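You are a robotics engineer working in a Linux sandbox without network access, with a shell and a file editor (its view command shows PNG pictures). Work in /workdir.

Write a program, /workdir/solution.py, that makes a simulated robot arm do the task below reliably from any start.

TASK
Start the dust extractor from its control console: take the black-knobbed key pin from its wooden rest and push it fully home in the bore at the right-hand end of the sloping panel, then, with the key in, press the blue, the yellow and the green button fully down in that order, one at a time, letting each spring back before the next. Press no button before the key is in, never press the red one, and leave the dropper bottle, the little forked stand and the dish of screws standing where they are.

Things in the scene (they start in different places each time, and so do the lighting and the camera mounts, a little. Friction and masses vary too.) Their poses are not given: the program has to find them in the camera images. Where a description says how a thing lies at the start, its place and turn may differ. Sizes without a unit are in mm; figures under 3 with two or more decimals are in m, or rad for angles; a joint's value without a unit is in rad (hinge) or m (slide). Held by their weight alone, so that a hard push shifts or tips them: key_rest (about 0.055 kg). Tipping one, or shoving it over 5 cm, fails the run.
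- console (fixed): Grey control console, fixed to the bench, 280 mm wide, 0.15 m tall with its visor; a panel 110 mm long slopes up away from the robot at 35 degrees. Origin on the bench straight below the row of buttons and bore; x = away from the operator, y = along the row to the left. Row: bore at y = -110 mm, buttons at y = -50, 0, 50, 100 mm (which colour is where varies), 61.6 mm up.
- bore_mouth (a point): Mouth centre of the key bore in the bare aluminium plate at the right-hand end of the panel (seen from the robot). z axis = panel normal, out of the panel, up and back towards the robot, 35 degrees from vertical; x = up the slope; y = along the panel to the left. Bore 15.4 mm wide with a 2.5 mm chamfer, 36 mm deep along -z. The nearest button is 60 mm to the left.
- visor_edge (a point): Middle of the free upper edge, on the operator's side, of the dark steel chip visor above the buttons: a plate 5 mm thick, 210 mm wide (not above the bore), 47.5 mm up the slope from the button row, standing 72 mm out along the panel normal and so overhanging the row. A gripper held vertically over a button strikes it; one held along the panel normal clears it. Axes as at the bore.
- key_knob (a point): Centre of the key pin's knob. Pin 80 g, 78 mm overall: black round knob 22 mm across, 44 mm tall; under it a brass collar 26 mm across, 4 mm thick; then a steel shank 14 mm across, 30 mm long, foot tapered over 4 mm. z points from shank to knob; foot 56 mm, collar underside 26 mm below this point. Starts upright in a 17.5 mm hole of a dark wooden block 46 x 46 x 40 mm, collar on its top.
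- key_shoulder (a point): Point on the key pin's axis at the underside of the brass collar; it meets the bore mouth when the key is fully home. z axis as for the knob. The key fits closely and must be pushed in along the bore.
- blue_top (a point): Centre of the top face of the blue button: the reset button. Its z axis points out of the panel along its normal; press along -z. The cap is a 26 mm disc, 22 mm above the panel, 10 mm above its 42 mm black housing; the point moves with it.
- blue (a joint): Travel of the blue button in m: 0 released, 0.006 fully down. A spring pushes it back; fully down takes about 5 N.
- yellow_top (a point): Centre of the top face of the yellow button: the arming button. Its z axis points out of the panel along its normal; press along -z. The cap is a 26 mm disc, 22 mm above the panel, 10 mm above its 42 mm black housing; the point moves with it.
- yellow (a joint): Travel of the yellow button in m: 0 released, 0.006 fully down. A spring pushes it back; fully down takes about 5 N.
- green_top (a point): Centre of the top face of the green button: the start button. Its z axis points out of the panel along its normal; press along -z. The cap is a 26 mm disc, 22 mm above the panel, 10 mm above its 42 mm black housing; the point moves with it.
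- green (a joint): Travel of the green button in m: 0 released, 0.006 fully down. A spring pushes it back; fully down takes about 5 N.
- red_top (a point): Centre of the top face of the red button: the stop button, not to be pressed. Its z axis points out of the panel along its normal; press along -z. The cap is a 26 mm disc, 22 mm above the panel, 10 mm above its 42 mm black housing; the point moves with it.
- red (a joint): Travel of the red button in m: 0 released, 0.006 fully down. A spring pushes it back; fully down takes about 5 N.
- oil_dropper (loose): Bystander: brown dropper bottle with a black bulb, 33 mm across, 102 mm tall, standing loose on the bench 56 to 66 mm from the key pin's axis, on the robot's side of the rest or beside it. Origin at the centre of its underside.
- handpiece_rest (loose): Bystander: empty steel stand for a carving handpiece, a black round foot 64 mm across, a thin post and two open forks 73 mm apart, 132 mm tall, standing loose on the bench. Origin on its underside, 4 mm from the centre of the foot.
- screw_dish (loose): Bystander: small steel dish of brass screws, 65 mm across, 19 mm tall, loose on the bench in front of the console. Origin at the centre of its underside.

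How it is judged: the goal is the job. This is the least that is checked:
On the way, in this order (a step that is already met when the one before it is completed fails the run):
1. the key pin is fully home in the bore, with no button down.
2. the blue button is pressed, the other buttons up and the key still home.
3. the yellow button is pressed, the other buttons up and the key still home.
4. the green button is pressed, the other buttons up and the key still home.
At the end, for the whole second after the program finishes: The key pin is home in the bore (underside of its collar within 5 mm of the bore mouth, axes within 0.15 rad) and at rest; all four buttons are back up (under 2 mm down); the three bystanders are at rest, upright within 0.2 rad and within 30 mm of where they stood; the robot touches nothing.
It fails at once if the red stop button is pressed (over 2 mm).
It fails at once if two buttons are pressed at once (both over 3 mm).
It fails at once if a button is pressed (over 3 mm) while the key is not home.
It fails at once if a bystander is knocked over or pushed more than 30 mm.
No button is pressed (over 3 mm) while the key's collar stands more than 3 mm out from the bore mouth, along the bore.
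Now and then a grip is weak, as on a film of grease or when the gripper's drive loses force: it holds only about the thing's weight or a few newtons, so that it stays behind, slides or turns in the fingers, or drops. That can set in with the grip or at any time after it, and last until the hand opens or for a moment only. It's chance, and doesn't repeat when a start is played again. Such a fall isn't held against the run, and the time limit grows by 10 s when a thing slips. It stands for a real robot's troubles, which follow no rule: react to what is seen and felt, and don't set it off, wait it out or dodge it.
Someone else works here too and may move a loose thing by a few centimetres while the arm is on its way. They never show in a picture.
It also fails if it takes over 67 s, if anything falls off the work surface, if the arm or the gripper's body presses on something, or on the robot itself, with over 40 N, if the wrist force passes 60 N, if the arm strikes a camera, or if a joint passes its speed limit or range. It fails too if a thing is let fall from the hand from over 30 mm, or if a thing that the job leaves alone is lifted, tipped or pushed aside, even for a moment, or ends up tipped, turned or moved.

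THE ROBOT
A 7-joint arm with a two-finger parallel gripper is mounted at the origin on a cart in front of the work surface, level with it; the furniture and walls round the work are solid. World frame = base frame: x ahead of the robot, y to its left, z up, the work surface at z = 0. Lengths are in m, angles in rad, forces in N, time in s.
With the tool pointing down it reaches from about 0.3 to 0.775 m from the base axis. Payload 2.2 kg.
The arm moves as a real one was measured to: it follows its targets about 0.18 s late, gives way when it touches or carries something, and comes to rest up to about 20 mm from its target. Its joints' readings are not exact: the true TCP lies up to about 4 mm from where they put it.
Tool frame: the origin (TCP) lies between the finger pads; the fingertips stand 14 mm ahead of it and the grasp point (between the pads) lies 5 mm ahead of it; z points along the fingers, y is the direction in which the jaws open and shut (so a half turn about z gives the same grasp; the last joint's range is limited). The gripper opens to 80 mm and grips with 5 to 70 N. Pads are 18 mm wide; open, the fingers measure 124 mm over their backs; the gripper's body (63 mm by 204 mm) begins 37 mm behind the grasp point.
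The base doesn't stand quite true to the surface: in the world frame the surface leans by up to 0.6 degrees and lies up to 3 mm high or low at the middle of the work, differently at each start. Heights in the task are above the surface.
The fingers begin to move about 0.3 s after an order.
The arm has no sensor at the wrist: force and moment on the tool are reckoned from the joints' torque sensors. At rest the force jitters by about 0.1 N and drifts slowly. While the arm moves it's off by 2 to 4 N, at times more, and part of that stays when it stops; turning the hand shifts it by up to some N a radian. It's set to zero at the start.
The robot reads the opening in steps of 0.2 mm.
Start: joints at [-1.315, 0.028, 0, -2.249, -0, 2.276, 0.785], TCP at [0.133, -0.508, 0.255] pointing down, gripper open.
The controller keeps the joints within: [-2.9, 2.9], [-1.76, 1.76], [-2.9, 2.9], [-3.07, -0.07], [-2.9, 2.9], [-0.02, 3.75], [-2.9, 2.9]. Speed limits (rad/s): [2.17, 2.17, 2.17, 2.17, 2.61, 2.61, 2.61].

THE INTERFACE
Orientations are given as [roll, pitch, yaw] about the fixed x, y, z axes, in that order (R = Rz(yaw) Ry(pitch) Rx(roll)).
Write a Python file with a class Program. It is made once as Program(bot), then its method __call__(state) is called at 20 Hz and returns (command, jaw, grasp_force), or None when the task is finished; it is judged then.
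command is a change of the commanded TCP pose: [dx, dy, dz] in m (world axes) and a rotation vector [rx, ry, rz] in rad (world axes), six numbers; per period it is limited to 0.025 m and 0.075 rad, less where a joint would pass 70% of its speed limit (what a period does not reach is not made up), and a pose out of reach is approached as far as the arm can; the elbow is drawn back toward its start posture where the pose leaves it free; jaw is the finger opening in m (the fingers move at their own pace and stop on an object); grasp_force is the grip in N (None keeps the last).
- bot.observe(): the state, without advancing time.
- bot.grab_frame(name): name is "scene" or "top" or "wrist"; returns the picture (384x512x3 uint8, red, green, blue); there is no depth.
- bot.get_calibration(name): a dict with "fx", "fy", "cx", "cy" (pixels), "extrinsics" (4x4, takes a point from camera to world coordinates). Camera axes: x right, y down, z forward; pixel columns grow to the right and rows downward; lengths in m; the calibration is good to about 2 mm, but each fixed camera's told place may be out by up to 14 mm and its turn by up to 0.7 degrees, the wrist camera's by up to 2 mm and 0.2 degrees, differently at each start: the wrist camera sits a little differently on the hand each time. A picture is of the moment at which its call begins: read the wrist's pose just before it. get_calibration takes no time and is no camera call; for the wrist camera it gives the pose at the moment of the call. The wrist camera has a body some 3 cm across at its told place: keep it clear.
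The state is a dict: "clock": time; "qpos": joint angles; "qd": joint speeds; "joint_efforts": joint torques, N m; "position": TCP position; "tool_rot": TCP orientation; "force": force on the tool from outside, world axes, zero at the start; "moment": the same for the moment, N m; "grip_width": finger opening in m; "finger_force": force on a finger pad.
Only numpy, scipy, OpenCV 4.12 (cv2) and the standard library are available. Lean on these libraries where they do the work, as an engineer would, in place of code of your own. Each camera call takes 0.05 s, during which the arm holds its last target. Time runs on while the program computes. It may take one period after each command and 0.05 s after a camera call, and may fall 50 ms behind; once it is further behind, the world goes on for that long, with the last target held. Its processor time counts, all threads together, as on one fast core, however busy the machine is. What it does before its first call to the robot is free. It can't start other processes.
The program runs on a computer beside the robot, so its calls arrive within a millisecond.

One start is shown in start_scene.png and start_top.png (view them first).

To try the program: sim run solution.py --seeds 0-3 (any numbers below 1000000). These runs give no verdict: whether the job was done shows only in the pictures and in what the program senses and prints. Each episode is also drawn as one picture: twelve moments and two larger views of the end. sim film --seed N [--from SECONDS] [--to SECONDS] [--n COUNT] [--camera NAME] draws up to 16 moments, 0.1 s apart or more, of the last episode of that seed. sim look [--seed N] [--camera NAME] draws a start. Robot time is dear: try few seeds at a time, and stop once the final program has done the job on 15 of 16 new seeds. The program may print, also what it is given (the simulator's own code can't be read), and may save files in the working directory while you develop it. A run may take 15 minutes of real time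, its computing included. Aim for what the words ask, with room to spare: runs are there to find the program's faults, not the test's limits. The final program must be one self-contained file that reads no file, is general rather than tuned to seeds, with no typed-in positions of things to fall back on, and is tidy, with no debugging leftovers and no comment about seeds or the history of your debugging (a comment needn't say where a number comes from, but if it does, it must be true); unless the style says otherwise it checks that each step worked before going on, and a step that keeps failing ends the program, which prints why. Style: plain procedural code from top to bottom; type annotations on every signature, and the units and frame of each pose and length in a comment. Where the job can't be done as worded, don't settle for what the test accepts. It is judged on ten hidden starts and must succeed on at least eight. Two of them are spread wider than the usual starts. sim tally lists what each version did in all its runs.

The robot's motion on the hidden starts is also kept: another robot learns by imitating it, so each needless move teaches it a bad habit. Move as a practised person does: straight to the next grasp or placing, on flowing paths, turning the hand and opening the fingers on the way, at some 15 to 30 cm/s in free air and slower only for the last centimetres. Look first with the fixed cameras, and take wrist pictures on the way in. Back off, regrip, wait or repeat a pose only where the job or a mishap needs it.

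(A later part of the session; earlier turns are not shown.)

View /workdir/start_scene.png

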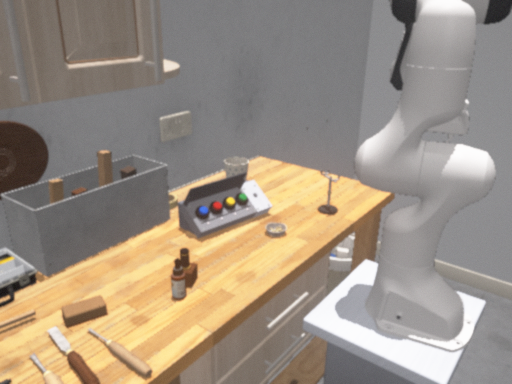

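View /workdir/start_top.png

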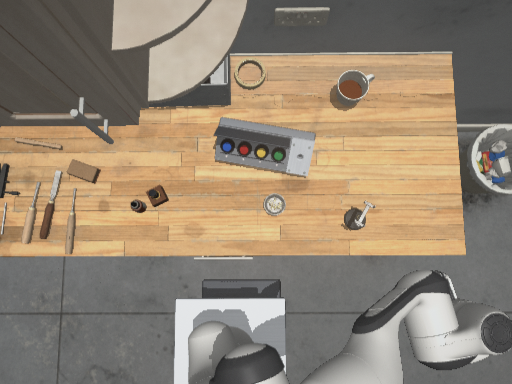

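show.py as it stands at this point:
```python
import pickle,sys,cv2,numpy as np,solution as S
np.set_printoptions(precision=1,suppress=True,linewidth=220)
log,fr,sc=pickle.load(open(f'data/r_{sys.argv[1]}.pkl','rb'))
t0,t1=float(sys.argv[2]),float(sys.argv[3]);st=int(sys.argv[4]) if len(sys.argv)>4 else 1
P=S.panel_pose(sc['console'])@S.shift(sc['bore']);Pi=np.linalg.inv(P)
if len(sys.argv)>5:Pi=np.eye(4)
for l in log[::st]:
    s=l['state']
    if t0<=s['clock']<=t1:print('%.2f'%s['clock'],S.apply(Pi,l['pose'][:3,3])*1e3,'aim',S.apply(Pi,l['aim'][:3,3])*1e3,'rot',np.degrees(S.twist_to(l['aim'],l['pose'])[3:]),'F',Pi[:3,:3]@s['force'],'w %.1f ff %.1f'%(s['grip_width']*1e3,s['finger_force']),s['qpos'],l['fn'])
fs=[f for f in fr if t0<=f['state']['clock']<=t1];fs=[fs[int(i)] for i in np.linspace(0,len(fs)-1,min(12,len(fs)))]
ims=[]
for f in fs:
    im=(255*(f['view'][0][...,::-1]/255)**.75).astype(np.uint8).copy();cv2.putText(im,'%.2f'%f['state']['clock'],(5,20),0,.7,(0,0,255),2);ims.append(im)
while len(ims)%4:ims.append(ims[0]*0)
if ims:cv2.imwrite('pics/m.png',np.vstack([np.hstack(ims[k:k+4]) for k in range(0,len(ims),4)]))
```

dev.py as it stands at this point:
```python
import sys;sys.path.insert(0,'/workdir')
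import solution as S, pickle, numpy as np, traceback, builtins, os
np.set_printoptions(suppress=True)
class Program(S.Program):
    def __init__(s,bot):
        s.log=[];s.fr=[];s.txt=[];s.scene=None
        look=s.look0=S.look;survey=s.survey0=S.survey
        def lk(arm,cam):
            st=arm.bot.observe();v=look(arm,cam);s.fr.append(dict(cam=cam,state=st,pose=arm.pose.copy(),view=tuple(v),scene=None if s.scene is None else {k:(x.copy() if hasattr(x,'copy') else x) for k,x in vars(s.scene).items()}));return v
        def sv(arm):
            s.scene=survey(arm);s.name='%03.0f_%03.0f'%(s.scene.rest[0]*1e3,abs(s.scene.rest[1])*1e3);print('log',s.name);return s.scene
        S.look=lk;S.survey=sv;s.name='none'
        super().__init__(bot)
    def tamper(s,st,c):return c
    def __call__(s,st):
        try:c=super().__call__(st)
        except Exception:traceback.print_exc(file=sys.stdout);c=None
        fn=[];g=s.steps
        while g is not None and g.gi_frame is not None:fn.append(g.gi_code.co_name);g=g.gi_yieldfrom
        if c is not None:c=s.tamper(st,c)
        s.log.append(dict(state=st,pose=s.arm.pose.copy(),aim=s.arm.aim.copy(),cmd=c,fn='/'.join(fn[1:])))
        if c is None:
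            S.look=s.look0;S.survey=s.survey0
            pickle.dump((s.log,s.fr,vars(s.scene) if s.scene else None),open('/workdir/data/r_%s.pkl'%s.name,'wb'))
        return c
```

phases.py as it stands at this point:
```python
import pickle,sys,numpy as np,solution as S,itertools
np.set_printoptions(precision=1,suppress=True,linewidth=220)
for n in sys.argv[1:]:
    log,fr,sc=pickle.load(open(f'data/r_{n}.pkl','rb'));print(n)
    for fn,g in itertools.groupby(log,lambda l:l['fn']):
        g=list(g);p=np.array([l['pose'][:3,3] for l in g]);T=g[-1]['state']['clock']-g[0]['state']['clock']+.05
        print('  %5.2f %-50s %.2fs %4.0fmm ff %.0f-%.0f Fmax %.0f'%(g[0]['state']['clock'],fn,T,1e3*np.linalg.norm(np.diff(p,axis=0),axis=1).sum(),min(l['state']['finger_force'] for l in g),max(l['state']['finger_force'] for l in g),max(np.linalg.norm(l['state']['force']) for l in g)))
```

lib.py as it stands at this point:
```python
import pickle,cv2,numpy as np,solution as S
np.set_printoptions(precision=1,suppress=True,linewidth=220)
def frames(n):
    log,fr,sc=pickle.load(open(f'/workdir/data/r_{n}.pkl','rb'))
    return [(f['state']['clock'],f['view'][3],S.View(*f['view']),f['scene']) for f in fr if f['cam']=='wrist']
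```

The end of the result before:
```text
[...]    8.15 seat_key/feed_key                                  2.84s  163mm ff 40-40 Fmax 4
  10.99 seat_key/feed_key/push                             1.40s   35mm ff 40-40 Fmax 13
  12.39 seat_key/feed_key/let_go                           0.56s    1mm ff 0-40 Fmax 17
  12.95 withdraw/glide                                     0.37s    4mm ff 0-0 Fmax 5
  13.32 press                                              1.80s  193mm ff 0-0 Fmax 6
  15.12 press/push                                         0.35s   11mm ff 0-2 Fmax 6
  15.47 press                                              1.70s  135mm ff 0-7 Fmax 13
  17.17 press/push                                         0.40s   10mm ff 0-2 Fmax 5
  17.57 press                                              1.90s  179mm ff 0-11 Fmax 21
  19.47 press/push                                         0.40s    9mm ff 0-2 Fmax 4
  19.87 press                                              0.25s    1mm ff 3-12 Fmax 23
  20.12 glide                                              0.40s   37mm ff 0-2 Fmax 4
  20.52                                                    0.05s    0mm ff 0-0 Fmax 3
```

```bash
cd /workdir && cat > presses.py <<'E'
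import pickle,sys,numpy as np,solution as S
np.set_printoptions(precision=1,suppress=True,linewidth=220)
for n in sys.argv[1:]:
    log,fr,sc=pickle.load(open(f'data/r_{n}.pkl','rb'));P=S.panel_pose(sc['console']);Pi=np.linalg.inv(P);o=[]
    ends=[i for i in range(len(log)-1) if log[i]['fn']=='press/push' and log[i+1]['fn']!='press/push']
    for i in ends:
        g=log[i-8:i+14];tip=np.array([S.apply(Pi@l['pose'],S.Z*.014) for l in g]);F=np.array([l['state']['force']@P[:3,2] for l in g]);k=tip[:,2].argmin()
        y=tip[k,1]-np.array(S.SLOTS_Y);o.append('d %.1f x %.1f y %.1f F %.0f n %d'%(tip[k,2]*1e3-22,tip[k,0]*1e3,y[np.abs(y).argmin()]*1e3,F.max()-F[0],(tip[:,2]<tip[k,2]+.0004).sum()))
    print(n,' | '.join(o))
E
python presses.py 430_132 448_129 399_276 388_197; python show.py 388_197 14.9 16.2 | cut -c1-150
```

View /workdir/pics/film_54_34.png

```text
430_132 d -5.7 x 0.6 y -0.7 F 18 n 6 | d -6.3 x -0.4 y 1.3 F 17 n 5 | d -5.5 x -0.3 y -0.6 F 16 n 5
448_129 d -7.5 x 0.4 y -1.1 F 18 n 5 | d -7.4 x -0.4 y 1.1 F 18 n 5 | d -7.4 x -0.5 y -1.1 F 20 n 5
399_276 d -6.7 x 0.4 y -1.1 F 20 n 5 | d -6.5 x -0.6 y 1.3 F 17 n 5 | d -5.4 x -0.7 y 1.6 F 17 n 5
388_197 d -6.9 x 1.0 y -0.9 F 13 n 3 | d -7.2 x 0.1 y -1.0 F 22 n 3 | d -6.5 x -0.8 y 1.0 F 23 n 4
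14.92 [  2.9 110.3  46.3] aim [  1.4 112.7  35.1] rot [-0.6 -0.   0.6] F [ 2.6 -1.7 -0.6] w 0.5 ff 0.0 [ 0.5  0.3 -0.4 -2.4  2.3  3.  -1.4] press
14.97 [  3.3 110.7  45.1] aim [  1.4 112.7  33.4] rot [-0.4 -0.1  0.4] F [ 2.8 -1.7 -0.8] w 0.5 ff 0.0 [ 0.5  0.3 -0.4 -2.4  2.3  3.  -1.4] press
15.02 [  3.3 111.   43.9] aim [  1.4 112.7  31.6] rot [-0.3 -0.2  0.3] F [ 3.5 -1.4 -1. ] w 0.5 ff 0.0 [ 0.5  0.3 -0.4 -2.4  2.3  3.  -1.4] press
15.07 [  3.1 111.1  42.4] aim [  1.4 112.7  29.9] rot [-0.3 -0.2  0.2] F [ 3.4 -1.4 -1.1] w 0.5 ff 0.0 [ 0.5  0.3 -0.4 -2.4  2.3  3.  -1.4] press
15.12 [  2.8 111.2  40.6] aim [  1.4 112.7  28.1] rot [-0.2 -0.2  0.1] F [ 3.9 -1.7 -0.9] w 0.5 ff 0.0 [ 0.5  0.3 -0.4 -2.4  2.3  3.  -1.4] press/push
15.17 [  2.6 111.4  38.6] aim [  1.4 112.7  26.4] rot [-0.1 -0.2  0. ] F [ 5.  -1.3 -0.6] w 0.5 ff 0.0 [ 0.5  0.4 -0.4 -2.4  2.3  3.  -1.4] press/push
15.22 [  2.2 111.6  36.6] aim [  1.4 112.7  24.6] rot [-0.  -0.3 -0.1] F [ 4.6 -1.5 -1. ] w 0.5 ff 0.0 [ 0.5  0.4 -0.4 -2.4  2.3  3.  -1.4] press/push
15.27 [  2.  111.7  34.5] aim [  1.4 112.7  22.9] rot [ 0.  -0.3 -0.2] F [ 5.2 -1.5  0.7] w 0.5 ff 1.0 [ 0.5  0.4 -0.4 -2.4  2.3  3.  -1.4] press/push
15.32 [  2.1 111.6  32.8] aim [  1.4 112.7  21.1] rot [ 0.  -0.3 -0.3] F [ 4.2 -0.4  1.9] w 0.5 ff 1.4 [ 0.5  0.4 -0.4 -2.4  2.3  3.  -1.4] press/push
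15.37 [  2.1 111.7  31.3] aim [  1.4 112.7  19.4] rot [-0.1 -0.2 -0.3] F [ 4.7 -0.6  2.6] w 0.5 ff 1.8 [ 0.6  0.4 -0.5 -2.4  2.3  3.  -1.4] press/push
15.42 [  2.1 111.7  30.1] aim [  1.4 112.7  17.6] rot [-0.1 -0.2 -0.3] F [ 4.3 -1.   3.5] w 0.5 ff 2.2 [ 0.6  0.4 -0.5 -2.4  2.3  3.  -1.4] press/push
15.47 [  2.1 111.7  29. ] aim [  2.1 111.7  29. ] rot [0. 0. 0.] F [ 4.9 -0.  11.8] w 0.5 ff 6.8 [ 0.6  0.4 -0.5 -2.4  2.3  3.  -1.4] press
15.52 [  2.4 111.9  29. ] aim [  2.1 111.8  31.3] rot [-0.1  0.  -0.1] F [-0.5 -1.2 11.2] w 0.5 ff 5.9 [ 0.6  0.4 -0.5 -2.4  2.3  3.  -1.3] press
15.57 [  2.3 111.8  29.1] aim [  2.  111.9  35.8] rot [-0.2  0.  -0.2] F [ 1.4  0.5 10.7] w 0.5 ff 6.1 [ 0.6  0.4 -0.5 -2.4  2.3  3.  -1.3] press
15.62 [  2.3 111.7  29.4] aim [  1.8 112.1  42.5] rot [-0.3  0.  -0.3] F [1.9 0.2 2.7] w 0.5 ff 2.4 [ 0.6  0.4 -0.5 -2.4  2.3  3.  -1.3] press
15.67 [  2.2 111.7  30. ] aim [  1.7 112.3  48.6] rot [-0.4  0.1 -0.3] F [2.8 0.8 2.1] w 0.5 ff 2.2 [ 0.6  0.4 -0.5 -2.4  2.3  3.  -1.3] press
15.72 [  2.2 111.7  30.8] aim [  1.5 114.6  53.7] rot [-0.6  0.1 -0.2] F [4.  0.3 0.7] w 0.5 ff 2.0 [ 0.6  0.4 -0.5 -2.4  2.3  3.  -1.3] press
15.77 [  2.2 111.7  32.7] aim [  1.4 118.8  57.9] rot [-0.6  0.1 -0.2] F [ 4.3 -0.2 -0.4] w 0.5 ff 1.4 [ 0.6  0.4 -0.5 -2.4  2.3  3.  -1.3] press
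15.82 [  2.2 111.7  35.7] aim [  1.4 125.1  61.1] rot [-0.5  0.1 -0.1] F [ 3.6 -0.4 -2.2] w 0.5 ff 0.2 [ 0.6  0.4 -0.5 -2.4  2.3  3.  -1.3] press
15.87 [  2.1 112.   39.3] aim [  1.3 133.5  63.4] rot [-0.4  0.  -0.1] F [ 3.6 -1.  -2.2] w 0.5 ff 0.0 [ 0.6  0.4 -0.5 -2.4  2.2  3.  -1.3] press
15.92 [  2.2 113.   43.2] aim [  1.3 143.8  64.6] rot [-0.3 -0.1 -0.2] F [ 2.3 -0.7 -1.7] w 0.5 ff 0.0 [ 0.7  0.4 -0.5 -2.4  2.2  3.  -1.3] press
15.97 [  2.4 115.2  47.3] aim [  1.3 154.9  64.6] rot [-0.2 -0.1 -0.1] F [ 2.6 -2.2 -2.1] w 0.5 ff 0.0 [ 0.7  0.3 -0.5 -2.4  2.2  3.  -1.3] press
16.02 [  2.8 119.3  51.2] aim [  1.3 165.6  64.7] rot [-0.1 -0.2 -0.2] F [ 2.5 -2.6 -2.2] w 0.5 ff 0.0 [ 0.7  0.3 -0.6 -2.4  2.3  3.  -1.3] press
16.07 [  3.2 125.6  54.8] aim [  1.4 175.3  64.8] rot [ 0.1 -0.3 -0.4] F [ 2.  -4.3 -2.5] w 0.5 ff 0.0 [ 0.7  0.3 -0.6 -2.4  2.3  3.  -1.3] press
16.12 [  3.6 134.3  57.7] aim [  1.4 184.   64.8] rot [ 0.4 -0.4 -0.5] F [ 2.6 -3.3 -2.5] w 0.5 ff 0.0 [ 0.7  0.3 -0.6 -2.4  2.3  3.  -1.3] press
16.17 [  3.9 144.5  59.8] aim [  1.4 191.5  64.9] rot [ 0.5 -0.4 -0.5] F [ 3.5 -1.5 -2.5] w 0.5 ff 0.0 [ 0.8  0.3 -0.6 -2.4  2.3  3.  -1.3] press
```

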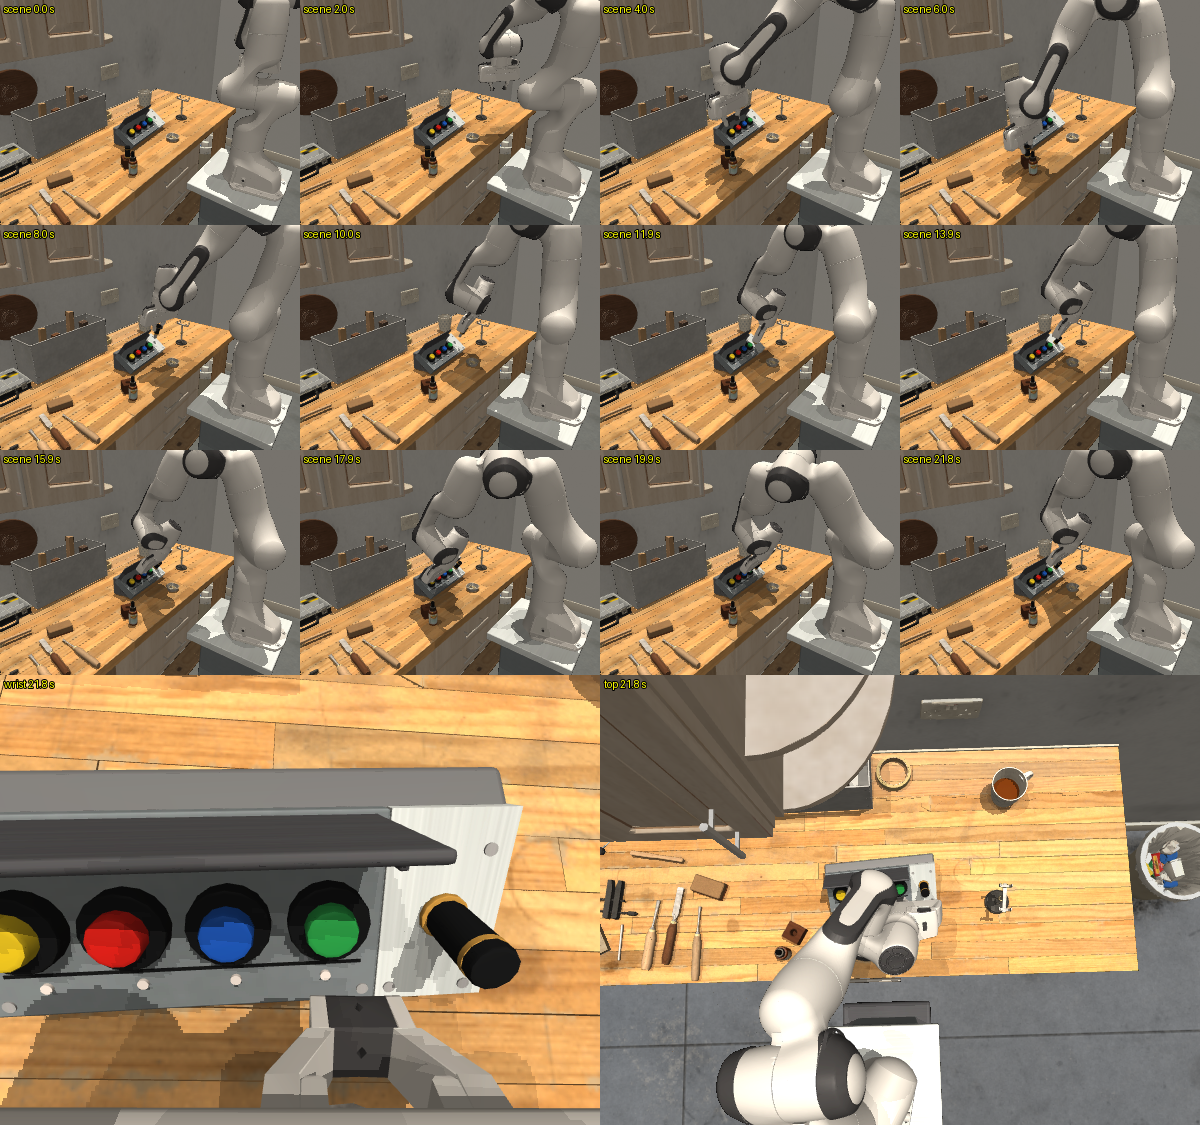

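```bash
cd /workdir && cat > fault.py <<'E'
import sys;sys.path.insert(0,'/workdir')
import dev,solution as S,numpy as np
MODE=open('/workdir/mode.txt').read().split()
class Program(dev.Program):
    def __init__(s,bot):
        super().__init__(bot);s.t0=None;s.done=False;s.fit=S.fit_for_bore;s.kob=S.key_out_of_bore
        if 'moved' in MODE:
            sv=S.survey
            def sv2(arm):
                sc=sv(arm);a=np.random.uniform(0,6.28);d=.04*np.array([np.cos(a),np.sin(a),0]);sc.rest=sc.rest+d;sc.key=S.shift(d)@sc.key;print('moved',d);return sc
            S.survey=sv2
        if 'tamp' in MODE:S.key_out_of_bore=lambda v,sc:s.kob(v,sc)+.005
    def tamper(s,st,c):
        fn=s.log[-1]['fn'] if s.log else ''
        if s.t0 is None and MODE[1] in fn:s.t0=st['clock']+float(MODE[2])
        if s.t0 is not None and st['clock']>s.t0:
            if MODE[0]=='drop' and st['clock']<s.t0+.35:return c[0],.026,c[2]
            if MODE[0]=='back' and not s.done:
                S.fit_for_bore=lambda h:False
                if 'put_back' in fn:s.done=True;S.fit_for_bore=s.fit
        return c
    def __call__(s,st):
        c=super().__call__(st)
        if c is None:S.fit_for_bore=s.fit;S.key_out_of_bore=s.kob
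        return c
E
echo "back feed_key 0.5 moved tamp" > mode.txt; sim run fault.py --seeds 32,33; echo "drop carry_key 0.2" > mode.txt; sim run fault.py --seeds 17,21
```

```text
seed 32: ran (32.54 s, 2.69 s of it while the program computed)
  peaks (forces smoothed over 0.04 s; joint_speed as a share of its limit): {'wrist_N': 22.28, 'joint_speed': 0.6}
  printed:
    log 448_129
    moved [0.03151551 0.02463275 0.        ]
    The grip on the key is failing; putting it back to grip it again.
    The key is out of the hand; found it at the rest.
    The key is not fully home; pushing it in.
    The key is home and the blue, yellow and green buttons have been pressed.
seed 33: ran (31.83 s, 2.23 s of it while the program computed)
  peaks (forces smoothed over 0.04 s; joint_speed as a share of its limit): {'wrist_N': 22.04, 'joint_speed': 0.66}
  printed:
    log 399_276
    moved [ 0.02123951 -0.03389518  0.        ]
    The grip on the key is failing; putting it back to grip it again.
    The key is out of the hand; found it at the rest.
    The grip on the key is failing; putting it back to grip it again.
    The key is out of the hand; found it at the rest.
    The key is not fully home; pushing it in.
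    The key is home and the blue, yellow and green buttons have been pressed.
seed 32 drawn, picture: /workdir/pics/film_56_32.png
seed 33 drawn, picture: /workdir/pics/film_56_33.png
2 run
seed 17: ran (29.37 s, 2.52 s of it while the program computed)
  peaks (forces smoothed over 0.04 s; joint_speed as a share of its limit): {'wrist_N': 19.54, 'joint_speed': 0.69}
  printed:
    log 361_266
    The key is out of the hand; found it at the bench.
    The key is home and the blue, yellow and green buttons have been pressed.
seed 21: ran (19.61 s, 4.51 s of it while the program computed)
  peaks (forces smoothed over 0.04 s; joint_speed as a share of its limit): {'wrist_N': 3.15, 'joint_speed': 0.27}
  printed:
    log 442_213
    Stopped: the key has fallen where it cannot be found.
seed 17 drawn, picture: /workdir/pics/film_58_17.png
seed 21 drawn, picture: /workdir/pics/film_58_21.png
2 run
```

```bash
cd /workdir && python phases.py 448_129 399_276 361_266 442_213; python show.py 442_213 6 20 1000 >/dev/null; sim tally | tail -4
```

View /workdir/pics/m.png

View /workdir/pics/film_58_21.png

```text
448_129
   0.00 seat_key/take_key/glide                            1.61s  244mm ff 0-0 Fmax 5
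   1.61 seat_key/take_key                                  3.05s  498mm ff 0-0 Fmax 5
   4.76 seat_key/take_key/descend                          0.35s   22mm ff 0-0 Fmax 4
   5.11 seat_key/take_key/close_jaw                        0.65s   23mm ff 0-0 Fmax 3
   5.76 seat_key/lift_key                                  0.62s   40mm ff 40-40 Fmax 5
   6.38 seat_key/carry_key                                 1.87s  260mm ff 40-40 Fmax 5
   8.24 seat_key/feed_key                                  0.65s   75mm ff 40-40 Fmax 3
   8.89 seat_key/put_back_key/carry_key                    1.64s  204mm ff 40-40 Fmax 3
  10.53 seat_key/put_back_key/feed_key                     1.58s  157mm ff 40-40 Fmax 4
  12.12 seat_key/put_back_key/feed_key/push                0.90s   31mm ff 40-40 Fmax 4
  13.02 seat_key/put_back_key/feed_key/let_go              0.55s    1mm ff 0-40 Fmax 24
  13.57 seat_key/relocate_key                              0.35s    1mm ff 0-0 Fmax 4
  13.92 seat_key/take_key/descend                          0.05s    0mm ff 0-0 Fmax 4
  14.11 seat_key/take_key/close_jaw                        0.65s    5mm ff 0-0 Fmax 4
  14.76 seat_key/lift_key                                  0.61s   45mm ff 40-40 Fmax 6
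  15.37 seat_key/carry_key                                 1.63s  254mm ff 40-40 Fmax 5
  16.99 seat_key/feed_key                                  2.17s  155mm ff 40-40 Fmax 3
  19.17 seat_key/feed_key/push                             1.10s   35mm ff 40-40 Fmax 15
  20.27 seat_key/feed_key/let_go                           0.57s    1mm ff 0-40 Fmax 21
  20.83 withdraw/glide                                     0.41s   10mm ff 0-0 Fmax 3
  21.24 press                                              2.20s   85mm ff 0-0 Fmax 3
  23.44 press/push                                         0.50s   15mm ff 0-7 Fmax 16
  23.94 press                                              2.20s  223mm ff 0-11 Fmax 23
  26.14 press/push                                         0.40s   10mm ff 0-2 Fmax 7
  26.54 press                                              1.45s   83mm ff 0-10 Fmax 23
  27.99 press/push                                         0.45s   12mm ff 0-2 Fmax 8
  28.44 press                                              1.70s  135mm ff 0-9 Fmax 21
  30.14 press/push                                         0.45s   10mm ff 0-2 Fmax 7
  30.59 press                                              0.25s    0mm ff 3-10 Fmax 20
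  30.84 glide                                              0.40s   34mm ff 0-2 Fmax 4
  31.24                                                    0.05s    0mm ff 0-0 Fmax 2
399_276
   0.00 seat_key/take_key                                  2.95s  409mm ff 0-0 Fmax 6
   2.95 seat_key/take_key/descend                          0.45s   41mm ff 0-0 Fmax 3
   3.40 seat_key/take_key/close_jaw                        0.65s   15mm ff 0-0 Fmax 3
   4.05 seat_key/lift_key                                  0.68s   38mm ff 40-40 Fmax 5
   4.72 seat_key/carry_key                                 0.68s   83mm ff 11-22 Fmax 5
   5.41 seat_key/feed_key                                  0.63s   28mm ff 11-40 Fmax 5
   6.03 seat_key/put_back_key/carry_key                    0.98s   39mm ff 40-40 Fmax 5
   7.02 seat_key/put_back_key/feed_key                     1.62s  114mm ff 40-40 Fmax 5
   8.63 seat_key/put_back_key/feed_key/push                1.20s   34mm ff 40-40 Fmax 9
   9.83 seat_key/put_back_key/feed_key/let_go              0.50s    1mm ff 0-40 Fmax 12
  10.33 seat_key/relocate_key                              0.35s    1mm ff 0-0 Fmax 2
  10.68 seat_key/take_key/descend                          0.34s    1mm ff 0-0 Fmax 3
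  11.03 seat_key/take_key/close_jaw                        0.65s    8mm ff 0-0 Fmax 3
  11.68 seat_key/lift_key                                  0.15s    0mm ff 40-40 Fmax 2
  11.93 seat_key/put_back_key/feed_key/push                1.65s   75mm ff 12-12 Fmax 5
  13.57 seat_key/put_back_key/feed_key/let_go              0.55s    5mm ff 0-12 Fmax 4
  14.12 seat_key/relocate_key                              0.35s    3mm ff 0-0 Fmax 4
  14.47 seat_key/take_key/descend                          0.48s    3mm ff 0-0 Fmax 4
  14.96 seat_key/take_key/close_jaw                        0.65s   11mm ff 0-0 Fmax 4
  15.61 seat_key/lift_key                                  0.65s   42mm ff 40-40 Fmax 3
  16.26 seat_key/carry_key                                 0.67s   82mm ff 40-40 Fmax 4
  16.93 seat_key/feed_key                                  2.17s  115mm ff 40-40 Fmax 6
  19.10 seat_key/feed_key/push                             1.00s   34mm ff 40-40 Fmax 14
  20.10 seat_key/feed_key/let_go                           0.57s    1mm ff 0-40 Fmax 22
  20.67 withdraw/glide                                     0.37s    5mm ff 0-0 Fmax 6
  21.03 press                                              2.10s   85mm ff 0-0 Fmax 5
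  23.13 press/push                                         0.40s   12mm ff 0-7 Fmax 15
  23.53 press                                              2.20s  224mm ff 0-11 Fmax 21
  25.73 press/push                                         0.40s   10mm ff 0-2 Fmax 6
  26.13 press                                              1.45s   82mm ff 0-9 Fmax 19
  27.58 press/push                                         0.40s   10mm ff 0-2 Fmax 8
  27.98 press                                              1.55s   73mm ff 0-8 Fmax 18
  29.53 press/push                                         0.35s   10mm ff 0-2 Fmax 8
  29.88 press                                              0.25s    0mm ff 2-7 Fmax 18
  30.13 glide                                              0.40s   35mm ff 0-2 Fmax 6
  30.53                                                    0.05s    0mm ff 0-0 Fmax 3
361_266
   0.00 seat_key/take_key                                  2.93s  390mm ff 0-0 Fmax 5
   2.93 seat_key/take_key/descend                          0.45s   37mm ff 0-0 Fmax 4
   3.38 seat_key/take_key/close_jaw                        0.65s   17mm ff 0-0 Fmax 6
   4.03 seat_key/lift_key                                  0.69s   43mm ff 40-40 Fmax 9
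   4.72 seat_key/carry_key                                 0.92s  106mm ff 0-40 Fmax 5
   5.64 seat_key/feed_key                                  0.10s    3mm ff 0-0 Fmax 4
   5.74 seat_key/relocate_key                              0.87s   34mm ff 0-0 Fmax 4
   6.61 seat_key/relocate_key/glide                        0.89s   95mm ff 0-0 Fmax 4
   7.50 seat_key/relocate_key                              0.40s   14mm ff 0-0 Fmax 4
   7.90 seat_key/pick_up_key                               2.53s  209mm ff 0-0 Fmax 5
  10.43 seat_key/pick_up_key/descend                       0.25s   14mm ff 0-0 Fmax 3
  10.68 seat_key/pick_up_key/close_jaw                     0.60s   34mm ff 0-0 Fmax 3
  11.28 seat_key/pick_up_key                               2.80s   80mm ff 0-1 Fmax 4
  14.08 seat_key/pick_up_key/close_jaw                     0.60s    5mm ff 1-40 Fmax 4
  14.68 seat_key/lift_key                                  0.80s   63mm ff 40-40 Fmax 4
  15.60 seat_key/carry_key                                 0.41s   53mm ff 40-40 Fmax 4
  16.01 seat_key/feed_key                                  2.46s  168mm ff 40-40 Fmax 5
  18.47 seat_key/feed_key/push                             1.40s   36mm ff 40-40 Fmax 18
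  19.87 seat_key/feed_key/let_go                           0.50s    1mm ff 0-40 Fmax 22
  20.37 withdraw/glide                                     0.26s    1mm ff 0-0 Fmax 4
  20.62 press                                              2.35s  281mm ff 0-0 Fmax 5
  22.98 press/push                                         0.40s   11mm ff 0-2 Fmax 7
  23.38 press                                              1.50s   81mm ff 0-10 Fmax 21
  24.88 press/push                                         0.40s   11mm ff 0-2 Fmax 6
  25.27 press                                              1.70s  131mm ff 0-10 Fmax 20
  26.98 press/push                                         0.45s   11mm ff 0-2 Fmax 6
  27.43 press                                              0.25s    1mm ff 2-9 Fmax 18
  27.68 glide                                              0.40s   36mm ff 0-2 Fmax 4
  28.07                                                    0.05s    0mm ff 0-0 Fmax 2
442_213
   0.00 seat_key/take_key/glide                            1.72s  273mm ff 0-0 Fmax 4
   1.72 seat_key/take_key                                  2.90s  537mm ff 0-0 Fmax 4
   4.62 seat_key/take_key/descend                          0.45s   35mm ff 0-0 Fmax 4
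   5.07 seat_key/take_key/close_jaw                        0.65s   21mm ff 0-0 Fmax 3
   5.72 seat_key/lift_key                                  0.68s   41mm ff 40-40 Fmax 7
   6.39 seat_key/carry_key                                 1.04s  161mm ff 0-40 Fmax 5
   7.43 seat_key/relocate_key                              0.86s   58mm ff 0-0 Fmax 4
   8.29 seat_key/relocate_key/glide                        0.58s   33mm ff 0-0 Fmax 4
   8.88 seat_key/relocate_key                              0.45s   15mm ff 0-0 Fmax 3
   9.97 seat_key/relocate_key/glide                        2.13s  228mm ff 0-0 Fmax 6
  12.10 seat_key/relocate_key                              0.45s   20mm ff 0-0 Fmax 4
  13.26 seat_key/relocate_key/glide                        3.21s  464mm ff 0-0 Fmax 4
  16.47 seat_key/relocate_key                              0.45s   17mm ff 0-0 Fmax 2
  17.58                                                    0.05s    0mm ff 0-0 Fmax 2
version 7, dev.py: 24 runs, on seeds 5,16-34; peak wrist force 26 N, highest fall 0 mm, largest shift of a thing to be left alone 4 mm
version 8, probe.py: 2 runs, on seeds 18,25; peak wrist force 2 N, highest fall 1 mm, largest shift of a thing to be left alone 2 mm
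version 9, fault.py: 4 runs, on seeds 17,21,32-33; peak wrist force 22 N, highest fall 98 mm, largest shift of a thing to be left alone 4 mm
The program as it stands hasn't run.
```

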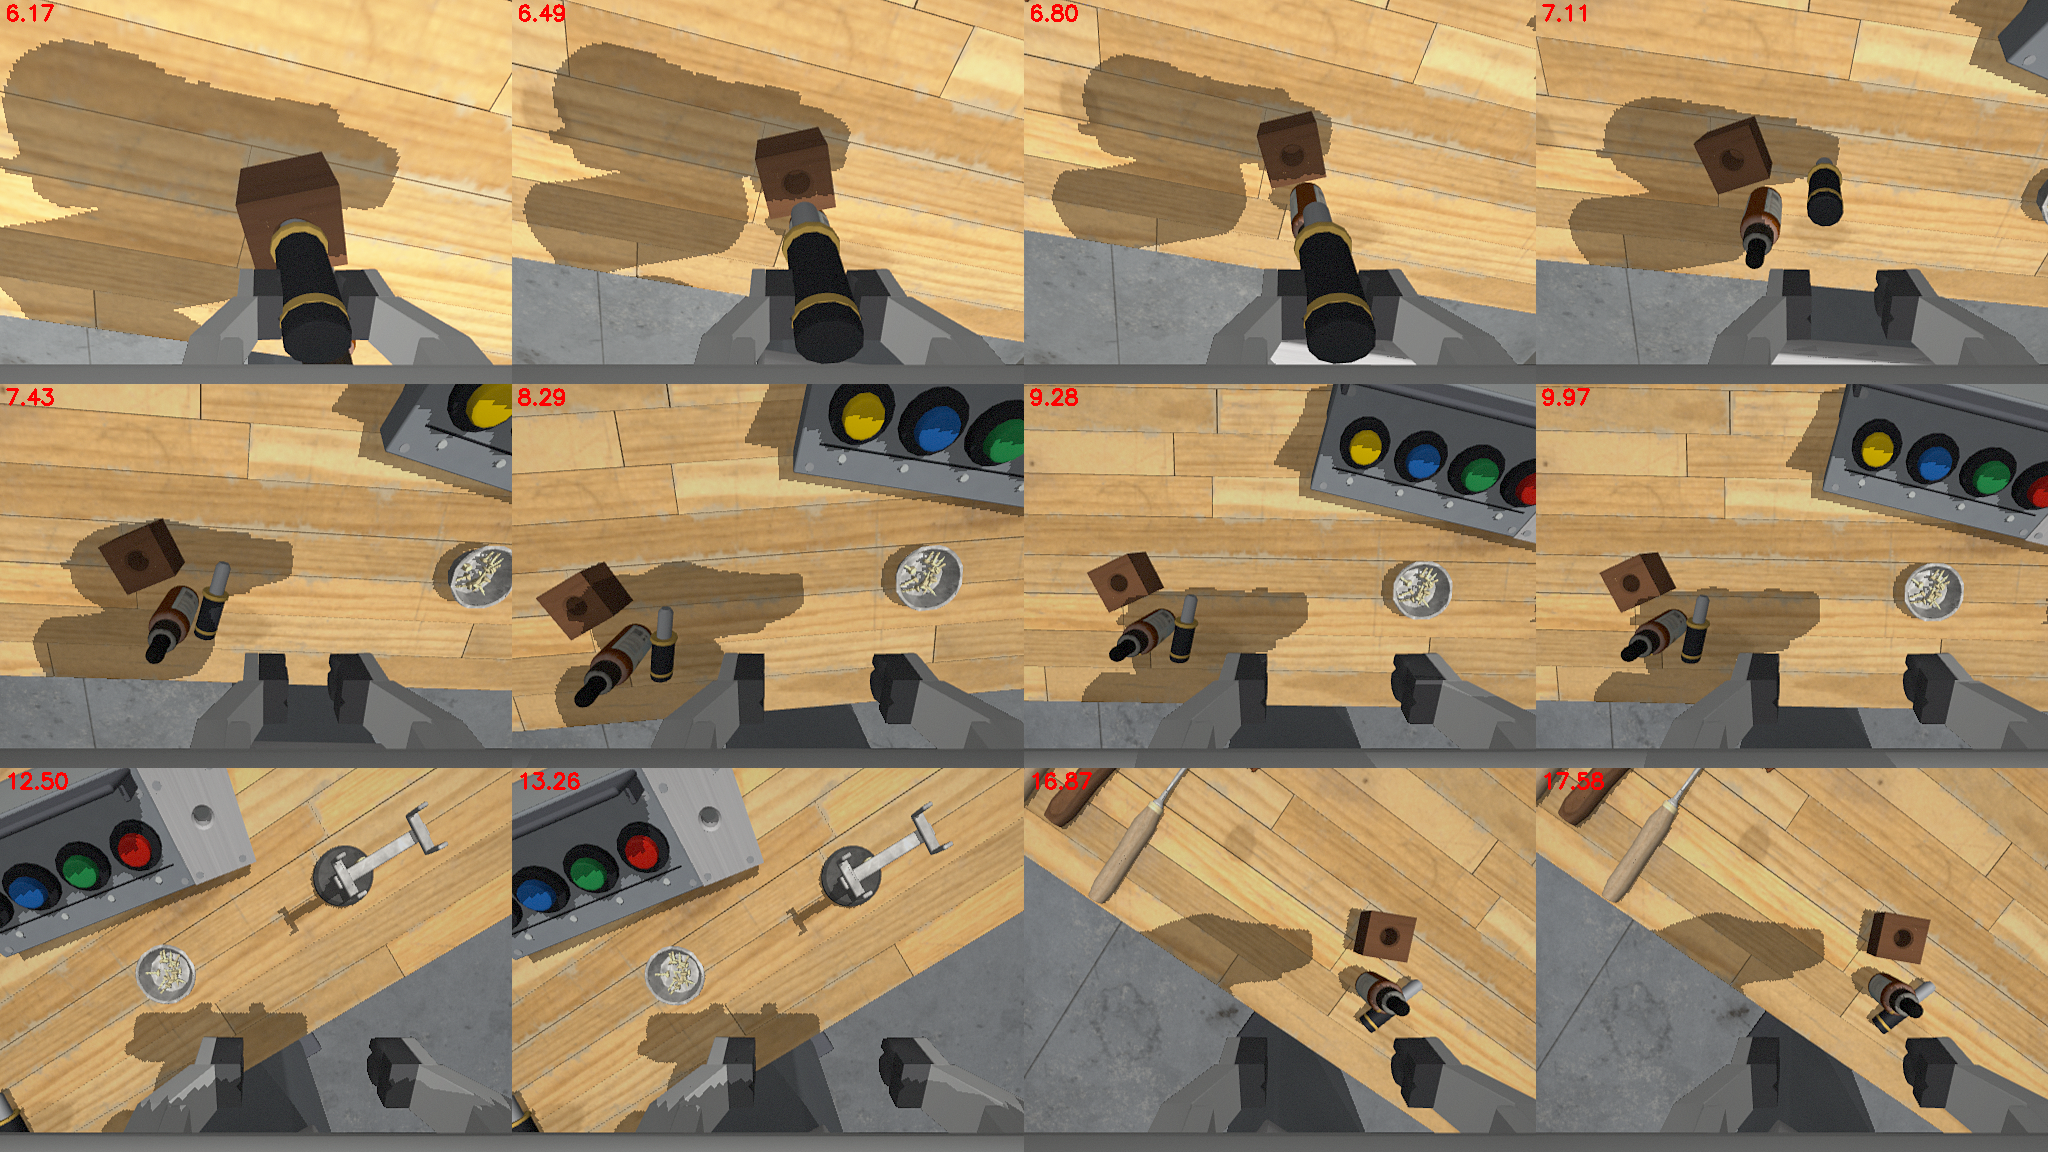

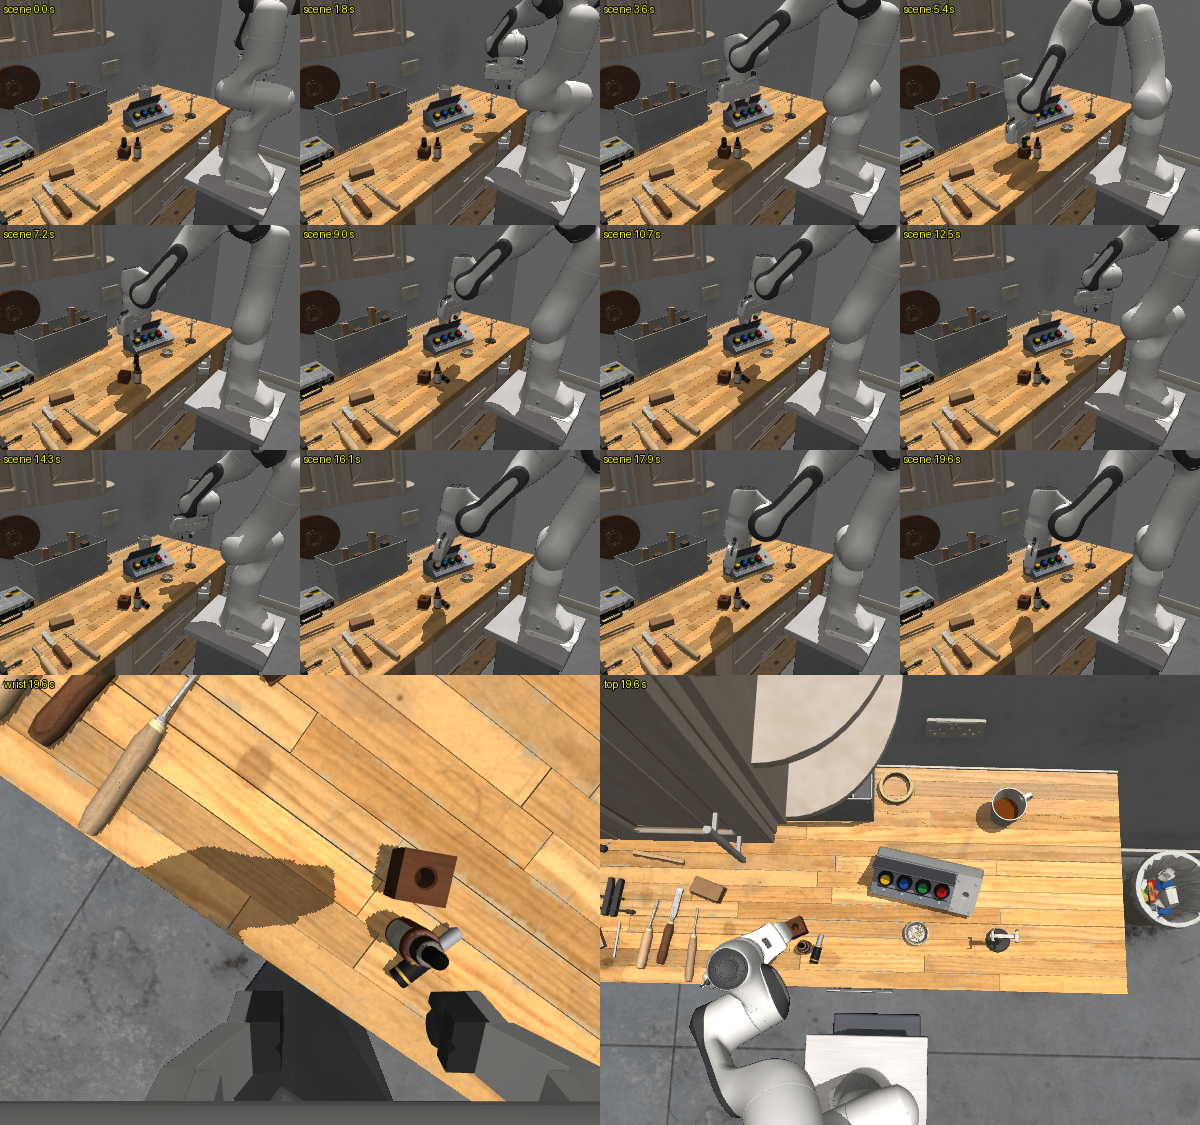

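```bash
cd /workdir && cp data/r_442_213.pkl keep/drop21.pkl && cp data/r_361_266.pkl keep/drop17.pkl && cat > t8.py <<'E'
from lib import *
import time
class Sc:pass
for f,ts in (('keep/drop21.pkl',(7.4,18)),('keep/drop17.pkl',(6,10.5))):
    log,fr,fin=pickle.load(open(f,'rb'))
    for x in fr:
        if x['cam']!='wrist' or not ts[0]<x['state']['clock']<ts[1]:continue
        v=S.View(*x['view']);sc=Sc();sc.key=np.eye(4);t=time.process_time();ok=S.track_lying(v,sc,S.on_level(v,v.matrix[:2,2],0),.4)
        print('%.2f'%x['state']['clock'],ok,sc.key[:3,3]*1e3,'%.2f'%S.bearing(sc.key[:3,2]),'t %.2f'%(time.process_time()-t),'c %.2f'%S.fit_key(v,sc.key,[.001,.001,.001,.01])[0])
log,fr,fin=pickle.load(open('keep/drop21.pkl','rb'));v=S.View(*[x for x in fr if x['state']['clock']>9.2][0]['view'])
p=S.on_level(v,np.array([163,238]),.013)*[1,1,0];print(p,fin['dropper'],fin['rest']);shape=S.posed(S.KEY,S.lying_pose(np.zeros(3),0))
r=S.match_turned(v,shape,p,.02,np.arange(32)*np.pi/16);print(r,S.fit_key(v,S.lying_pose(r[1],r[2]),[0.005, 0.003, 0.006, 0.15], 1500)[0])
G=[(*g,h) for h in np.arange(16)*np.pi/8 for g in S.match(v,S.posed(shape,S.turn(S.Z*h)),S.on_level(v,v.matrix[:2,2],0),.4,2)]
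for g in sorted(G,key=lambda g:-g[0])[:14]:print('%.2f'%g[0],g[1]*1e3,'%.2f'%g[2])
E
python t8.py
```

```text
7.43 False [0. 0. 0.] 0.00 t 0.86 c 0.00
8.29 True [338.7 146.6  10. ] -0.20 t 0.83 c 0.56
9.28 False [0. 0. 0.] 0.00 t 0.87 c 0.00
9.97 False [0. 0. 0.] 0.00 t 0.92 c 0.00
12.50 False [0. 0. 0.] 0.00 t 0.92 c 0.00
13.26 False [0. 0. 0.] 0.00 t 0.93 c 0.00
16.87 False [0. 0. 0.] 0.00 t 0.93 c 0.00
17.58 False [0. 0. 0.] 0.00 t 0.94 c 0.00
6.61 False [0. 0. 0.] 0.00 t 0.78 c 0.00
7.90 True [ 406.3 -184.    15.6] 2.52 t 0.77 c 0.73
8.68 True [ 406.  -184.2   16. ] 2.51 t 0.56 c 0.76
8.97 True [ 405.7 -184.8   16. ] 2.52 t 0.55 c 0.76
9.28 True [ 405.8 -183.2   16. ] 2.51 t 0.55 c 0.83
9.57 True [ 405.9 -184.5   16. ] 2.52 t 0.50 c 0.79
9.88 True [ 405.6 -183.8   16. ] 2.50 t 0.53 c 0.73
10.18 True [ 405.8 -184.1   16. ] 2.51 t 0.54 c 0.71
[0.4 0.1 0. ] [0.4 0.2 0. ] [0.4 0.2 0. ]
(0.6863767504692078, array([0.4, 0.1, 0. ]), np.float64(2.945243112740431)) 0.5682505942487605
0.62 [ 335.  -100.1    0. ] 4.71
0.62 [ 347.5 -114.4    0. ] 3.14
0.58 [266. -57.   0.] 1.57
0.58 [ 334.8 -156.4    0. ] 1.57
0.56 [304.2 254.2   0. ] 4.71
0.56 [321.  143.7   0. ] 0.00
0.55 [339.1 229.8   0. ] 5.11
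0.55 [345.8  55.1   0. ] 3.14
0.53 [459.  188.1   0. ] 3.53
0.52 [381.5 130.6   0. ] 2.75
0.51 [ 291.5 -117.5    0. ] 0.00
0.50 [452.7 173.    0. ] 1.96
0.50 [341.8 214.6  -0. ] 5.50
0.49 [412.1 172.5   0. ] 0.39
```

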